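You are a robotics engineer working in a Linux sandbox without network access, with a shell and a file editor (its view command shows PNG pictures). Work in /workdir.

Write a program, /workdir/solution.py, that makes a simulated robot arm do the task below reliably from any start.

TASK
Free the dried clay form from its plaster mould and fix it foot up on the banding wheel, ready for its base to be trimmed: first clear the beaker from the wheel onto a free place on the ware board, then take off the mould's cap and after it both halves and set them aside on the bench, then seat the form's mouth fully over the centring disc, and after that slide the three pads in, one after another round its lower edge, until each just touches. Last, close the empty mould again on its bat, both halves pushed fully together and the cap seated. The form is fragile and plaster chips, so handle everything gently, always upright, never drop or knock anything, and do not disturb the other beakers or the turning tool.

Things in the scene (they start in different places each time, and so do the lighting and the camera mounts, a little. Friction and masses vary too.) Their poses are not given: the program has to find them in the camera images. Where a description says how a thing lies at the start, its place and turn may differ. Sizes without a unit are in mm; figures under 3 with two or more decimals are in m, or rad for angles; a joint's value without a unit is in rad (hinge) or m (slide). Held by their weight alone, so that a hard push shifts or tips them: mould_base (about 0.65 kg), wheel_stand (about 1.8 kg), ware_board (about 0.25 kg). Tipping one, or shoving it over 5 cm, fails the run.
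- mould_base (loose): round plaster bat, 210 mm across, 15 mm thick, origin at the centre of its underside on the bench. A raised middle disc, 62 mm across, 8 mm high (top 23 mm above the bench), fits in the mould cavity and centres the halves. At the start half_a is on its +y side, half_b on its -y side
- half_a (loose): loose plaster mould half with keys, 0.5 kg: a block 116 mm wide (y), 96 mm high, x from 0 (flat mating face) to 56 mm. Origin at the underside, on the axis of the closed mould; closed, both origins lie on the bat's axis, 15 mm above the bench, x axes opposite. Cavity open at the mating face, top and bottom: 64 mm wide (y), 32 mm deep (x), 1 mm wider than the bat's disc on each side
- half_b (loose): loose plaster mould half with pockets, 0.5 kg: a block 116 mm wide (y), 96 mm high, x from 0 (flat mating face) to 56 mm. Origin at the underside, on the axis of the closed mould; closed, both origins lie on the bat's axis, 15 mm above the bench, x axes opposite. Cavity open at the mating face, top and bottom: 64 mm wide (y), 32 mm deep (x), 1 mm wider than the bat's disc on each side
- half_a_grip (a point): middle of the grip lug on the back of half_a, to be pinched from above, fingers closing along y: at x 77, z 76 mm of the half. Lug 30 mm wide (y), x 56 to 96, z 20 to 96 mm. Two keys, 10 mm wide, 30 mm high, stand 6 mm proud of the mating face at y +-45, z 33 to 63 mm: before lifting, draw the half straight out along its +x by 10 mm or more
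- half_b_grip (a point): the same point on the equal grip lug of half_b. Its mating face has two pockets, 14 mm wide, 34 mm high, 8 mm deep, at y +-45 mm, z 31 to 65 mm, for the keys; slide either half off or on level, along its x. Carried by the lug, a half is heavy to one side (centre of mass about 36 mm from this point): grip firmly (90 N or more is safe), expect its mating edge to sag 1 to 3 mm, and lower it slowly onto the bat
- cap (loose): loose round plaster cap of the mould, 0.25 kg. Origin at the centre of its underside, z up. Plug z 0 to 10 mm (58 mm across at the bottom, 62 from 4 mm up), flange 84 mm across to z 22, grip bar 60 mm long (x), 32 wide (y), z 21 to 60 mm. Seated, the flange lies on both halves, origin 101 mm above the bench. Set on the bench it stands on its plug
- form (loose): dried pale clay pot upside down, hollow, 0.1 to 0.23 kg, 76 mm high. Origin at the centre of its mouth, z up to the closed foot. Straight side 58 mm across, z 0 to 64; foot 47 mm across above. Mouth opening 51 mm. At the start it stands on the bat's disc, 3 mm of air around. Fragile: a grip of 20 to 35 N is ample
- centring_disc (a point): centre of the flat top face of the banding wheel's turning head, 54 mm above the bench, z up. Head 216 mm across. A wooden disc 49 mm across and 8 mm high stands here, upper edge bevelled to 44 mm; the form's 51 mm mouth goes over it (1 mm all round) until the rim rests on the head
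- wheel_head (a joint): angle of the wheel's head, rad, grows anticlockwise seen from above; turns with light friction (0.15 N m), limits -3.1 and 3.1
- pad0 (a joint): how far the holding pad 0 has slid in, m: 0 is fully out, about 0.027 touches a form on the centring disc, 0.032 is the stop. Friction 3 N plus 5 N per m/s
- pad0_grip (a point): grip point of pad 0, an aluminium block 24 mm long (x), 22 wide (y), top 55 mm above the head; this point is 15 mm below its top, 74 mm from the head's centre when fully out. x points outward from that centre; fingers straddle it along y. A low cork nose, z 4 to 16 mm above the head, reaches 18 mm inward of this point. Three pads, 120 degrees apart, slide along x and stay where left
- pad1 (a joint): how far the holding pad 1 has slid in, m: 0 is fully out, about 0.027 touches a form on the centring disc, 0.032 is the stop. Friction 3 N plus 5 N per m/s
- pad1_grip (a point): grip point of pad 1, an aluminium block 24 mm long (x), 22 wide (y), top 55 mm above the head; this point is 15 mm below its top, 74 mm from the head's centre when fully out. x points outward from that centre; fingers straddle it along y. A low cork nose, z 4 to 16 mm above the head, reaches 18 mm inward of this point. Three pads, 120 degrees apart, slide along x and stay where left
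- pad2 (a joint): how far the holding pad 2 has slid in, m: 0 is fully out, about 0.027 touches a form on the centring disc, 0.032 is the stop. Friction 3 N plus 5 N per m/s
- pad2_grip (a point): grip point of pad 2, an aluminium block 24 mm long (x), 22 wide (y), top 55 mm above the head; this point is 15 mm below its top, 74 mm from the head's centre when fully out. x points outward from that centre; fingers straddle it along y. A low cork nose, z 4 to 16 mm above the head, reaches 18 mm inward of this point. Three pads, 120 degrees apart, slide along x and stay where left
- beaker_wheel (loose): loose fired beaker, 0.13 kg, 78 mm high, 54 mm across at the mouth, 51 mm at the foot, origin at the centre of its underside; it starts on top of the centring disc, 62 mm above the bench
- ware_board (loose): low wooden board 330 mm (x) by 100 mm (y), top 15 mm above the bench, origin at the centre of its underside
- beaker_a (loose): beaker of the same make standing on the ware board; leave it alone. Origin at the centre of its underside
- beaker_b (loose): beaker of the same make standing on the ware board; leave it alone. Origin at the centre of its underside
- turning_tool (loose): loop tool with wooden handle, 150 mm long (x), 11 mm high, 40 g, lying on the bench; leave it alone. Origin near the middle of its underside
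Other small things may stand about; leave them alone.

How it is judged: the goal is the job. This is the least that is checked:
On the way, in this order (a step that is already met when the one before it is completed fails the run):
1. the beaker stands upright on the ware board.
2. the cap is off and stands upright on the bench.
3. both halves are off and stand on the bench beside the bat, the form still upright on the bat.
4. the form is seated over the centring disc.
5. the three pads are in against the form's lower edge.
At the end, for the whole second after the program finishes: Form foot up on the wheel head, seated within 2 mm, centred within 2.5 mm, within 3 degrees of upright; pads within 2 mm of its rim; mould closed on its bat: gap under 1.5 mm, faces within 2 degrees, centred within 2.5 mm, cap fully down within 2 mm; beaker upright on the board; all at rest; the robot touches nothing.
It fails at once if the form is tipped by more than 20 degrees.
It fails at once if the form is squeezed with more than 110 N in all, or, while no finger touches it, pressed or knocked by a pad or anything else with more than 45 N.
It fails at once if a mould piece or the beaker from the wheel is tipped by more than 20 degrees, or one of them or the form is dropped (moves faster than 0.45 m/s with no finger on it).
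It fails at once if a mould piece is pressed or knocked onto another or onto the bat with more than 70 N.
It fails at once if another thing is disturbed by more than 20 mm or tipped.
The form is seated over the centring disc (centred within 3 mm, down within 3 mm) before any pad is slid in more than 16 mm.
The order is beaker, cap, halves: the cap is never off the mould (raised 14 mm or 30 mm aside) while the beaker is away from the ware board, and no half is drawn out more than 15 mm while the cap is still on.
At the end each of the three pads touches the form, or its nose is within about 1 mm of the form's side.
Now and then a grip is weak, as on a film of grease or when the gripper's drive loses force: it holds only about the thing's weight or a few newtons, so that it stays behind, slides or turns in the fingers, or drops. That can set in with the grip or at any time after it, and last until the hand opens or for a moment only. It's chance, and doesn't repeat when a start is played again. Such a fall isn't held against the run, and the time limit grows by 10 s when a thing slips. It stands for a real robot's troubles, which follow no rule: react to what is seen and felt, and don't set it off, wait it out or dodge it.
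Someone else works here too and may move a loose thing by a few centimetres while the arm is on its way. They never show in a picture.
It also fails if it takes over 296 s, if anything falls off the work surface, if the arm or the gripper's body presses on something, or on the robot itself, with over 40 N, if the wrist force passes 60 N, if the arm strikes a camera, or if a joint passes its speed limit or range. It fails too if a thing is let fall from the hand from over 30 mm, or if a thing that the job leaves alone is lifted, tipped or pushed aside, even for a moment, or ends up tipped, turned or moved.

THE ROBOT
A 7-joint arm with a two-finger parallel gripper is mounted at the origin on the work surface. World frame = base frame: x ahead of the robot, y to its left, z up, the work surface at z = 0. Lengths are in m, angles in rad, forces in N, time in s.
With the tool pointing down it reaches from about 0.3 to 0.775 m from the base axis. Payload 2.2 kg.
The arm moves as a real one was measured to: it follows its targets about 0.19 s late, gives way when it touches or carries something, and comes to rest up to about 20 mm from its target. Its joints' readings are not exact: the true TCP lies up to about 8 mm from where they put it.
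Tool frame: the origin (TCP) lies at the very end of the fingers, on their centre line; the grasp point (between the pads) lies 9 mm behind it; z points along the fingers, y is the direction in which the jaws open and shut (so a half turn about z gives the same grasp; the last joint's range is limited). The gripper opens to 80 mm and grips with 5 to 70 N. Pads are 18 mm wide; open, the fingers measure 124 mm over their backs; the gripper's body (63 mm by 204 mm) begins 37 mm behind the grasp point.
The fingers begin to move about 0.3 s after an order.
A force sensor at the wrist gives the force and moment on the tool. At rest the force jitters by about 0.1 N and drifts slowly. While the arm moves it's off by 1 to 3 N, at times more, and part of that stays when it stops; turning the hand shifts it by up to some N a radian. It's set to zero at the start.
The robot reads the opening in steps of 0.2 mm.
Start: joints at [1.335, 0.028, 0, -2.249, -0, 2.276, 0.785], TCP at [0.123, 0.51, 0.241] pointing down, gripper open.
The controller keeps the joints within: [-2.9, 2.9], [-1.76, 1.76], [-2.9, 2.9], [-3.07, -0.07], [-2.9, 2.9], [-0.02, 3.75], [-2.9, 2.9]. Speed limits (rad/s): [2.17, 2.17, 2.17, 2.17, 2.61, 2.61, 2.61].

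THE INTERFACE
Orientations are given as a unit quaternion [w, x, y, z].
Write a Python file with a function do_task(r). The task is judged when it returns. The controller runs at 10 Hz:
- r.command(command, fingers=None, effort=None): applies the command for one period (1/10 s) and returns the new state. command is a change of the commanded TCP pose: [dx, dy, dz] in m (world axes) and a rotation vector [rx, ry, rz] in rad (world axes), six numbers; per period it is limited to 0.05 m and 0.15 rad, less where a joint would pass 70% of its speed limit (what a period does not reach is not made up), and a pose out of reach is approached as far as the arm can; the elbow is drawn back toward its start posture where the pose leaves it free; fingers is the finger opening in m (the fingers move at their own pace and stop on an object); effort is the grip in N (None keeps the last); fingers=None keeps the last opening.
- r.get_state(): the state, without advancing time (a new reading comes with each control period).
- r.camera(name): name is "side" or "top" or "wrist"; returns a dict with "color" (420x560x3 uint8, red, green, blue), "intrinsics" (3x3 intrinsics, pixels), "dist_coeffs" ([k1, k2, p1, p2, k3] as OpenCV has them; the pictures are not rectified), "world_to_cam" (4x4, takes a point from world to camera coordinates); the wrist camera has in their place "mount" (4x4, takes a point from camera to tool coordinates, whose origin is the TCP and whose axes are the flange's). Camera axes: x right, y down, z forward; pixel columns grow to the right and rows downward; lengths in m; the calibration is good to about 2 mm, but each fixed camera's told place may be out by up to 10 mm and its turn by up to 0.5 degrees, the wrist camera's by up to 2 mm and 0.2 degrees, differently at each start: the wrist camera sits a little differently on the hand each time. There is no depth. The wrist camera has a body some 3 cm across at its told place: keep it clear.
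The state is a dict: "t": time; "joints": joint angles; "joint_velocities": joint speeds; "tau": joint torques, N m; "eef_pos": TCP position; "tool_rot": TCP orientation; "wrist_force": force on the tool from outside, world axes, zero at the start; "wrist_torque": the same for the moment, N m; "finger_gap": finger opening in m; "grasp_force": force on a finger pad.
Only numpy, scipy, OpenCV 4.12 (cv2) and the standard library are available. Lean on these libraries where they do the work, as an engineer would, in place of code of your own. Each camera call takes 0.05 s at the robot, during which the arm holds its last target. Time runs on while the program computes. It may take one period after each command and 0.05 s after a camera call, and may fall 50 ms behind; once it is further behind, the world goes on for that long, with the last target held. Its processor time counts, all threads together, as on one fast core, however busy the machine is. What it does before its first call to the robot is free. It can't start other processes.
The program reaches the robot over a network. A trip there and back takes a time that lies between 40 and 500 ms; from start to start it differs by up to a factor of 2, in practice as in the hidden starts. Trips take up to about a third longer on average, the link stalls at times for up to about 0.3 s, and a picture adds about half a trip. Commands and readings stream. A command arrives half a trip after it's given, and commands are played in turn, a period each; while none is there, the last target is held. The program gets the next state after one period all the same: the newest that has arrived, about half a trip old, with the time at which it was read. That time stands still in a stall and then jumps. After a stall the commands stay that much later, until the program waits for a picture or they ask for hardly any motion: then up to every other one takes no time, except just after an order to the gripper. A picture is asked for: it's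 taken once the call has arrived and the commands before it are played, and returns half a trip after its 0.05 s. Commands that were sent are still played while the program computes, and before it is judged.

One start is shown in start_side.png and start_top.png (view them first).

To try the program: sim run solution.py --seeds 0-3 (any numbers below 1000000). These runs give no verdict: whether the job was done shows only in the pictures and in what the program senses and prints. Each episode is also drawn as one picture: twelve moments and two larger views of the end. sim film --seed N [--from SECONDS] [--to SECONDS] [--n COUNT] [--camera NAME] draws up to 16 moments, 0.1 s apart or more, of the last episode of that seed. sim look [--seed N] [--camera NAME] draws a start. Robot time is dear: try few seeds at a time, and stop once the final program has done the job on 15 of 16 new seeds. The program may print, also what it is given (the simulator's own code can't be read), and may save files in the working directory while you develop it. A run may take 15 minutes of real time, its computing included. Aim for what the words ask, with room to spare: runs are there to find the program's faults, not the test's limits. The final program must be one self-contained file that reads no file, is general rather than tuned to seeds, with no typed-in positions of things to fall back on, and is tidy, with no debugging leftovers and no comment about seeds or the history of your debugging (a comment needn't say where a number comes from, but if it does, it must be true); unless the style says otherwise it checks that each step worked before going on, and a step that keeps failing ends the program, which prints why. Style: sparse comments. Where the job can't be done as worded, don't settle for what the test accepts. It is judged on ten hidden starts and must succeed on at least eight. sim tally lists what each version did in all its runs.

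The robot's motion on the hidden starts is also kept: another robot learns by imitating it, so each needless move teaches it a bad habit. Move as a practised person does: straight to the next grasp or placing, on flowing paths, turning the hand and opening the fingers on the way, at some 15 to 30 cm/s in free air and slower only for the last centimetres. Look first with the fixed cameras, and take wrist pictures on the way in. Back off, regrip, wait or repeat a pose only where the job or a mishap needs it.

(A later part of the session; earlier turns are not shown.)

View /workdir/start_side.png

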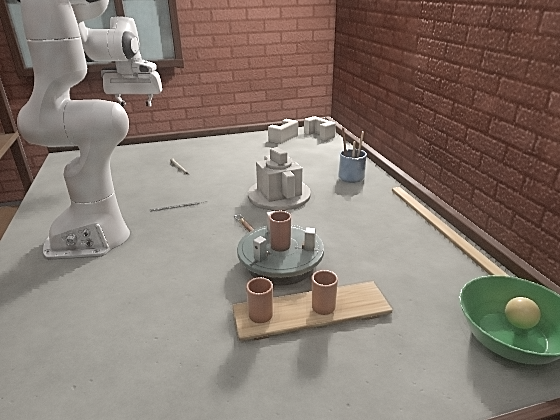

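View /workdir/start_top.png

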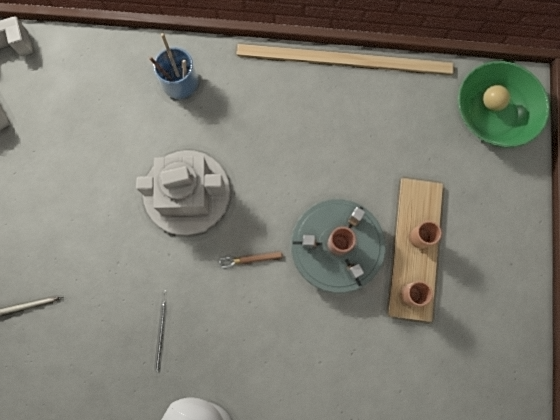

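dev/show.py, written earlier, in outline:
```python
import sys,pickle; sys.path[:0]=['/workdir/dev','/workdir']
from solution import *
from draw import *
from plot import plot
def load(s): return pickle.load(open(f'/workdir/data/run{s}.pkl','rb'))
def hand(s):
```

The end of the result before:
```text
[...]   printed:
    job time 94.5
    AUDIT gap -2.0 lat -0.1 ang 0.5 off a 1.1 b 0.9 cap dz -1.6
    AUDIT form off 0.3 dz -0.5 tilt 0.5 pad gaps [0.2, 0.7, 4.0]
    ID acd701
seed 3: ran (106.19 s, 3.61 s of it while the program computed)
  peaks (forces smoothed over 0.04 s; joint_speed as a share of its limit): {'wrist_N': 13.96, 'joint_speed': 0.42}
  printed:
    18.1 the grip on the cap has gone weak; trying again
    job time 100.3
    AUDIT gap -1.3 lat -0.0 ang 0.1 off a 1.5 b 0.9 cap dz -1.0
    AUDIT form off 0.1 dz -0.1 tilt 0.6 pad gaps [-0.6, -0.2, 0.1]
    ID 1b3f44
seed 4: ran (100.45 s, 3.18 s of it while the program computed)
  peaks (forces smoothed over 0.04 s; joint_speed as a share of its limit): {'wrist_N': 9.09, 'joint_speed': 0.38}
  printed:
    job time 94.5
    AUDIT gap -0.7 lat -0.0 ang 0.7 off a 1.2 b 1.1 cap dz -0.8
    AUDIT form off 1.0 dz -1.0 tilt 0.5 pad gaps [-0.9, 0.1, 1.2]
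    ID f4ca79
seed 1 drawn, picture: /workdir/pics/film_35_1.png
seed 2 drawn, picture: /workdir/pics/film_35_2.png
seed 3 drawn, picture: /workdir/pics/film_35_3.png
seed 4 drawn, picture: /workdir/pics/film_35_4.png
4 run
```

```bash
cd /workdir; python3 dev/show.py 3 ev 15 30; python3 dev/show.py 2 ev 1 999 | grep -v misread; python3 dev/show.py 3 p 15 28;  python3 - <<'E'
import sys; sys.path.insert(0,'dev')
from show import *
ims=[]
for s in (1,2,3,4):
    L=load(s);n=len(L['views'])
    for i in (n-4,n-2,n-1):
        S,v,sh=rebuild(L['views'][i]);ims.append(draw(v,sh,1.15))
sheet(ims,3,'/tmp/m.png')
E
```

View /tmp/m.png

View /tmp/p.png

```text
15.8 VIEW 5 v=[ 5. -2. -1.  2. -1. -6.]
15.8   find bat+half a+half b 0.54 [490.4 108.4 2.1 | -0.24 -0.28 92.5] d=[5.0 1.3 -1.5 | -0.24 -0.28 0.2]
15.8   misread [ 0.18 -0.   -1.37]
15.8   find cap 0.54 [489.4 110.0 101.8 | -0.12 -0.07 79.8] d=[-0.5 -0.3 -1.2 | -0.12 -0.07 -2.6]
15.8   fit_from cap 0.55 [489.4 110.0 101.6 | -0.14 -0.08 79.7] d=[-0.0 -0.1 -0.2 | -0.03 -0.01 -0.1]
17.6 pick -> [0.1 0.0 -33.8 | 0.00 0.00 0.0] gap 31.9
18.1 PRINT the grip on the cap has gone weak; trying again
18.3 VIEW 6 v=[0. 1. 3. 1. 0. 0.]
18.3   fit cap 0.37 [489.4 110.9 113.8 | 0.19 -0.29 79.8] d=[-0.1 0.3 0.0 | 0.28 -0.05 0.0]
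18.3   fit_from cap 0.58 [489.4 111.3 102.3 | 3.46 -0.87 79.8] d=[0.1 0.4 -11.5 | 3.27 -0.58 0.0]
18.3 measure_in_hand -> [0.8 0.2 -45.3 | 0.01 -3.61 0.0] gap 32.0
20.0 touch_down -> 17.4 mm
20.9 touch_down -> 17.2 mm
23.0 VIEW 7 v=[ 1. -0.  1. -1.  4. -0.]
23.0   find bat+half a+half b 0.53 [489.8 108.9 2.7 | -0.11 -0.09 92.4] d=[-0.2 0.2 0.6 | -0.11 -0.09 -0.0]
23.0   misread [ 0.22  0.01 -1.37]
23.0   find cap 0.60 [489.9 110.5 101.7 | -0.16 -0.32 80.1] d=[0.9 0.2 -0.5 | -0.16 -0.32 0.3]
23.0   fit_from cap 0.61 [489.9 110.4 101.6 | -0.20 -0.39 80.2] d=[0.0 -0.0 -0.1 | -0.04 -0.07 0.1]
24.7 pick -> [-0.1 0.0 -32.3 | 0.00 0.00 0.0] gap 31.7
28.1 touch_down -> -2.9 mm
28.7 VIEW 8 v=[ 2.  0.  1.  2. -3. -4.]
28.7   fit_from cap 0.55 [313.0 228.6 -0.1 | -0.28 0.24 80.4] d=[0.0 0.9 0.1 | -0.28 0.24 0.0]
5.5 VIEW 2 v=[ 2.  4.  1. -1.  4.  5.]
5.5   find wheel 0.48 [577.2 -217.7 1.6 | -0.64 0.37 -10.0] d=[-7.1 -9.3 1.6 | -0.63 0.38 1.5]
5.5   find beaker 0.71 [576.2 -217.3 63.2 | -0.09 -0.09 0.0] d=[-2.8 -0.1 -0.2 | -0.09 -0.09 -0.0]
7.2 pick -> [0.1 0.0 -54.6 | 0.00 0.00 0.0] gap 53.4
10.0 VIEW 3 v=[3. 2. 1. 2. 1. 8.]
10.0   fit beaker 0.62 [473.5 -464.8 103.1 | 0.04 -0.20 55.0] d=[1.1 1.6 1.9 | 0.08 -0.07 0.0]
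10.0   fit_from beaker 0.66 [473.7 -464.4 104.4 | -0.25 0.01 55.0] d=[0.2 0.4 1.3 | -0.30 0.22 -0.0]
10.0 measure_in_hand -> [2.0 0.0 -52.6 | -0.01 -0.10 -0.0] gap 53.4
10.0   find ware b 0.56 [475.5 -464.1 5.1 | -0.03 -0.02 -1.0] d=[3.5 1.8 3.6 | -0.03 -0.02 -0.6]
10.0   find beaker 0.64 [360.2 -460.9 19.8 | -0.03 -0.02 -1.0] d=[-1.7 3.1 -0.3 | 0.00 -0.00 0.0]
10.0   find beaker 0.60 [589.9 -464.2 19.3 | -0.03 -0.02 -1.0] d=[-2.1 6.2 -0.8 | -0.00 0.00 -0.0]
12.0 touch_down -> -1.6 mm
12.7 VIEW 4 v=[-1. -0. -1.  4.  1. -2.]
12.7   fit_from beaker 0.67 [476.8 -464.8 19.4 | -0.26 -0.03 55.0] d=[0.7 0.1 0.9 | -0.26 -0.03 0.0]
16.3 VIEW 5 v=[ 5. -3. -1. -1. -1. -6.]
16.3   find bat+half a+half b 0.52 [500.3 96.4 2.4 | 0.14 -0.32 78.2] d=[4.4 2.3 0.8 | 0.14 -0.32 0.2]
16.3   find cap 0.57 [499.3 96.8 102.0 | -0.16 0.01 59.6] d=[-0.9 0.5 -1.3 | -0.16 0.01 0.4]
16.3   fit_from cap 0.59 [499.3 96.7 101.8 | -0.20 0.03 59.4] d=[-0.0 -0.1 -0.2 | -0.04 0.01 -0.2]
18.1 pick -> [0.1 0.0 -33.5 | 0.00 0.00 0.0] gap 32.0
21.3 touch_down -> -2.1 mm
22.0 VIEW 6 v=[  0.  -1.  -0.   2.   3. -18.]
22.0   fit_from cap 0.63 [352.0 238.1 1.7 | 0.19 0.11 59.6] d=[0.4 0.2 1.4 | 0.19 0.11 -0.0]
24.4 VIEW 7 v=[ 0.  0. -0. -1.  0.  3.]
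24.4   find bat+half a+half b 0.61 [500.5 97.0 2.7 | 0.33 -0.57 78.4] d=[0.6 0.8 0.3 | 0.32 -0.57 0.4]
24.4   find half a 0.59 [499.9 96.4 17.2 | -0.26 -0.11 78.8] d=[-0.0 -0.3 -0.6 | -0.26 -0.10 0.3]
26.3 pick -> [-75.0 0.0 -66.1 | 0.00 0.00 0.0] gap 29.7
29.0 touch_down -> 0.3 mm
29.8 VIEW 8 v=[ 2. -1.  2.  2. -4. -4.]
29.8   fit_from half a 0.74 [532.1 221.0 3.8 | 0.42 -0.59 78.4] d=[0.0 1.6 0.7 | 0.42 -0.58 -0.3]
32.6 VIEW 9 v=[ 0. -0.  1.  0. -0.  1.]
32.6   find bat+half b 0.68 [498.4 97.0 1.6 | -0.02 -0.08 78.2] d=[-1.6 0.3 -1.3 | -0.02 -0.08 -0.2]
32.6   find half b 0.74 [498.3 97.2 16.9 | 0.03 0.00 -101.8] d=[-0.0 0.1 0.3 | 0.03 0.00 -0.0]
34.4 pick -> [74.9 0.0 -65.9 | 0.00 0.00 -180.0] gap 29.7
37.6 touch_down -> 1.8 mm
38.4 VIEW 10 v=[-1. -1. -0.  1.  2. -3.]
38.4   fit_from half b 0.79 [670.8 0.6 3.8 | -0.42 -0.44 -101.3] d=[0.3 1.2 0.2 | -0.42 -0.44 0.5]
40.9 VIEW 11 v=[ 0. -0.  0.  0. -1. -6.]
40.9   find bat+form 0.77 [499.1 97.5 1.8 | -0.24 -0.15 78.2] d=[0.8 0.5 0.2 | -0.24 -0.15 0.0]
40.9   find form 0.67 [499.1 98.2 25.0 | 0.10 -0.14 78.2] d=[0.1 0.5 0.2 | 0.10 -0.14 -0.0]
42.6 pick -> [-0.0 0.0 -40.8 | 0.00 0.00 0.0] gap 58.1
45.7 VIEW 12 v=[ 3.  3. -0.  5.  2.  4.]
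45.7   fit form 0.78 [578.2 -217.1 136.4 | -0.42 0.17 48.5] d=[-0.0 0.1 0.8 | -0.31 0.28 -0.0]
45.7   fit_from form 0.78 [578.2 -217.1 136.4 | -0.42 0.17 48.5] d=[-0.0 -0.0 -0.0 | 0.00 -0.00 0.0]
45.7 measure_in_hand -> [0.0 0.1 -40.0 | -0.00 0.42 0.0] gap 58.1
45.7   find wheel 0.55 [577.9 -215.6 2.8 | -0.17 0.05 -11.3] d=[0.1 0.6 1.3 | -0.17 0.05 0.2]
47.2 VIEW 13 v=[ 2.  1.  1.  1. -5.  2.]
47.2   fit form 0.80 [577.3 -215.3 74.5 | -0.07 0.13 48.4] d=[0.1 0.0 0.4 | -0.12 0.09 0.0]
47.2   fit_from form 0.80 [577.3 -215.3 74.5 | -0.06 0.13 48.4] d=[-0.0 0.0 -0.0 | 0.00 -0.00 -0.0]
47.2 measure_in_hand -> [0.1 0.0 -39.6 | -0.01 0.57 0.0] gap 58.1
47.2   find wheel 0.51 [577.6 -214.2 2.0 | -0.15 -0.09 -11.4] d=[-0.3 1.3 -0.8 | -0.15 -0.09 -0.1]
48.7 touch_down -> 2.2 mm
49.4 VIEW 14 v=[-1. -3.  0.  1. -1. -3.]
49.4   fit_from form 0.76 [578.0 -214.1 58.0 | -0.56 0.36 48.5] d=[-0.4 -0.7 -0.2 | -0.56 0.36 0.0]
49.4   find wheel 0.41 [577.4 -214.2 2.5 | -0.20 -0.08 -11.4] d=[-0.1 -0.1 0.5 | -0.20 -0.08 -0.0]
64.2 VIEW 15 v=[-0.  0.  1.  1. -2. -8.]
64.2   find half b 0.74 [669.7 0.0 3.5 | -0.24 0.11 -101.6] d=[-1.1 -0.6 -0.3 | -0.24 0.11 -0.4]
65.9 pick -> [74.9 0.0 -67.0 | 0.00 0.00 -180.0] gap 29.7
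68.2 VIEW 16 v=[ 2.  1.  2. -0. -7. -2.]
68.2   fit half b 0.76 [490.3 58.2 45.1 | -0.45 0.06 -101.9] d=[0.0 0.5 0.2 | -0.34 0.05 0.1]
68.2   fit_from half b 0.76 [490.3 58.2 45.1 | -0.49 0.07 -101.9] d=[-0.0 -0.0 0.0 | -0.04 0.01 -0.0]
68.2 measure_in_hand -> [75.4 0.1 -66.8 | -0.02 0.34 -179.9] gap 29.7
68.2   find bat 0.77 [498.3 99.1 1.9 | -0.01 0.02 78.2] d=[-0.8 1.4 0.1 | -0.01 0.02 0.0]
69.7 touch_down -> 0.9 mm
70.0 VIEW 17 v=[-0. -0.  0. -0.  0.  1.]
70.0   fit half b 0.77 [495.7 83.6 17.8 | 0.02 -0.07 -102.0] d=[-0.1 -0.0 0.1 | 0.03 -0.01 0.1]
70.0   fit_from half b 0.77 [495.7 83.6 17.8 | 0.02 -0.07 -102.0] d=[-0.0 0.0 -0.0 | -0.00 0.00 0.0]
70.0 measure_in_hand -> [75.4 0.2 -66.7 | -0.03 0.31 -179.9] gap 29.7
70.0   find bat 0.69 [499.0 99.2 1.5 | -0.01 -0.05 78.2] d=[0.7 0.1 -0.4 | -0.01 -0.05 -0.0]
73.2 VIEW 18 v=[ 2.  0.  2.  0. -6.  1.]
73.2   fit_from half b 0.81 [499.6 101.4 17.8 | 0.25 -0.31 -101.9] d=[0.3 1.1 -0.3 | 0.25 -0.31 0.1]
73.2   fit bat 0.60 [499.0 99.8 1.5 | -0.01 -0.01 78.2] d=[0.0 0.6 0.0 | 0.00 0.03 -0.0]
75.8 VIEW 19 v=[  5.  -7.  -1. -17.  -3.  -6.]
75.8   find half a 0.66 [532.4 219.6 3.0 | -0.47 -0.17 78.3] d=[0.3 -1.3 -0.8 | -0.46 -0.17 -0.0]
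77.5 pick -> [-75.5 0.0 -66.2 | 0.00 0.00 0.0] gap 29.7
79.5 VIEW 20 v=[ 0.  1.  2.  4. -3.  4.]
79.5   fit half a 0.58 [507.1 139.8 37.0 | 0.95 -0.20 78.0] d=[0.0 1.2 -0.4 | 1.02 -0.22 -0.0]
79.5   fit_from half a 0.61 [507.0 139.2 35.7 | 0.27 -0.06 78.0] d=[-0.1 -0.7 -1.3 | -0.68 0.14 0.0]
79.5 measure_in_hand -> [-74.3 0.2 -66.6 | -0.01 -1.04 -0.0] gap 29.7
79.5   find bat+half b 0.70 [500.1 99.6 4.0 | 0.12 0.06 78.2] d=[1.1 -0.3 2.5 | 0.12 0.06 -0.0]
81.2 touch_down -> -0.8 mm
81.5 VIEW 21 v=[-1.  0. -1. -1.  2.  2.]
81.5   fit half a 0.63 [503.9 116.2 18.4 | 0.20 -0.05 78.1] d=[-0.0 0.5 0.3 | 0.15 -0.02 -0.0]
81.5   fit_from half a 0.64 [503.9 115.0 17.0 | -0.66 0.11 78.1] d=[-0.1 -1.2 -1.4 | -0.86 0.16 0.0]
81.5 measure_in_hand -> [-73.9 0.4 -66.4 | 0.01 -1.19 -0.0] gap 29.7
81.5   find bat+half b 0.65 [500.2 99.8 3.5 | 0.18 -0.01 78.2] d=[0.1 0.3 -0.6 | 0.18 -0.01 -0.0]
84.5 VIEW 22 v=[-0. -0. -1. -1.  2. -1.]
84.5   fit_from half a 0.72 [499.9 98.8 18.8 | 0.42 -0.37 77.9] d=[-0.1 0.8 0.0 | 0.42 -0.37 -0.3]
84.5   fit bat 0.60 [500.0 100.0 3.2 | 0.16 -0.03 78.2] d=[-0.2 0.2 -0.3 | 0.01 -0.02 -0.0]
86.9 VIEW 23 v=[ 0. -0.  0.  1. -2. -2.]
86.9   find cap 0.63 [352.3 237.9 0.8 | -0.24 0.02 63.4] d=[0.3 -0.1 -0.9 | -0.24 0.03 3.8]
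86.9   fit_from cap 0.65 [352.4 237.9 0.9 | -0.22 0.13 62.1] d=[0.1 -0.1 0.1 | 0.02 0.10 -1.2]
88.5 pick -> [-0.9 0.0 -32.8 | 0.00 0.00 0.0] gap 31.7
91.1 VIEW 24 v=[1. 1. 0. 1. 3. 5.]
91.1   fit cap 0.52 [501.1 98.9 139.3 | -0.66 0.27 62.1] d=[-0.1 -0.1 -0.3 | -0.59 0.32 -0.0]
91.1   fit_from cap 0.65 [502.1 100.8 140.6 | 3.48 -1.93 62.1] d=[0.9 1.9 1.3 | 4.14 -2.19 0.0]
91.1 measure_in_hand -> [-1.0 0.0 -33.1 | 0.00 0.67 -0.0] gap 31.7
91.1   find bat+half a+half b 0.66 [499.6 99.1 2.3 | -0.01 0.15 77.6] d=[-0.3 -0.9 -0.9 | -0.01 0.15 -0.6]
91.1   fit half a 0.64 [499.7 98.0 17.9 | 0.24 -0.21 77.4] d=[0.0 0.0 -0.0 | -0.01 0.02 0.1]
91.1   fit half b 0.51 [500.6 100.3 18.9 | 0.23 -0.16 -102.7] d=[-0.0 -0.2 0.0 | -0.00 -0.00 -0.2]
92.9 touch_down -> -1.6 mm
93.5 VIEW 25 v=[-0. -0. -0.  2.  1. -2.]
93.5   fit_from cap 0.58 [500.1 99.2 103.5 | 0.21 0.14 61.7] d=[-0.0 0.1 0.7 | 0.21 0.14 -0.5]
96.5 VIEW 26 v=[ 1.  0.  1.  1. -3.  0.]
96.5   find bat+half a+half b 0.45 [499.0 98.6 1.7 | 0.01 0.06 77.8] d=[-0.8 -0.6 -0.7 | 0.01 0.06 0.1]
96.5   fit bat 0.79 [499.1 98.8 1.4 | 0.01 0.05 77.8] d=[0.1 0.3 -0.2 | 0.00 -0.00 -0.0]
96.5   fit half a 0.59 [499.0 97.7 17.1 | 0.26 -0.28 77.2] d=[0.1 0.3 -0.1 | 0.00 0.00 -0.3]
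96.5   fit half b 0.65 [499.6 99.6 18.3 | 0.24 -0.23 -102.3] d=[-0.3 -0.1 0.0 | -0.01 0.00 0.2]
96.5   fit cap 0.72 [499.7 99.1 101.6 | -0.06 -0.12 61.6] d=[0.5 0.5 -1.3 | -0.29 -0.19 -0.2]
99.2 VIEW 27 v=[-3. -2.  5. -5. -3. -1.]
99.2   find wheel 0.45 [577.2 -214.4 3.0 | -0.21 0.09 -11.5] d=[-0.2 -0.3 0.5 | -0.21 0.09 -0.1]
99.2   fit form 0.72 [577.6 -214.2 56.5 | -0.63 0.24 -11.5] d=[0.3 -0.1 -0.5 | -0.46 0.17 0.0]
```

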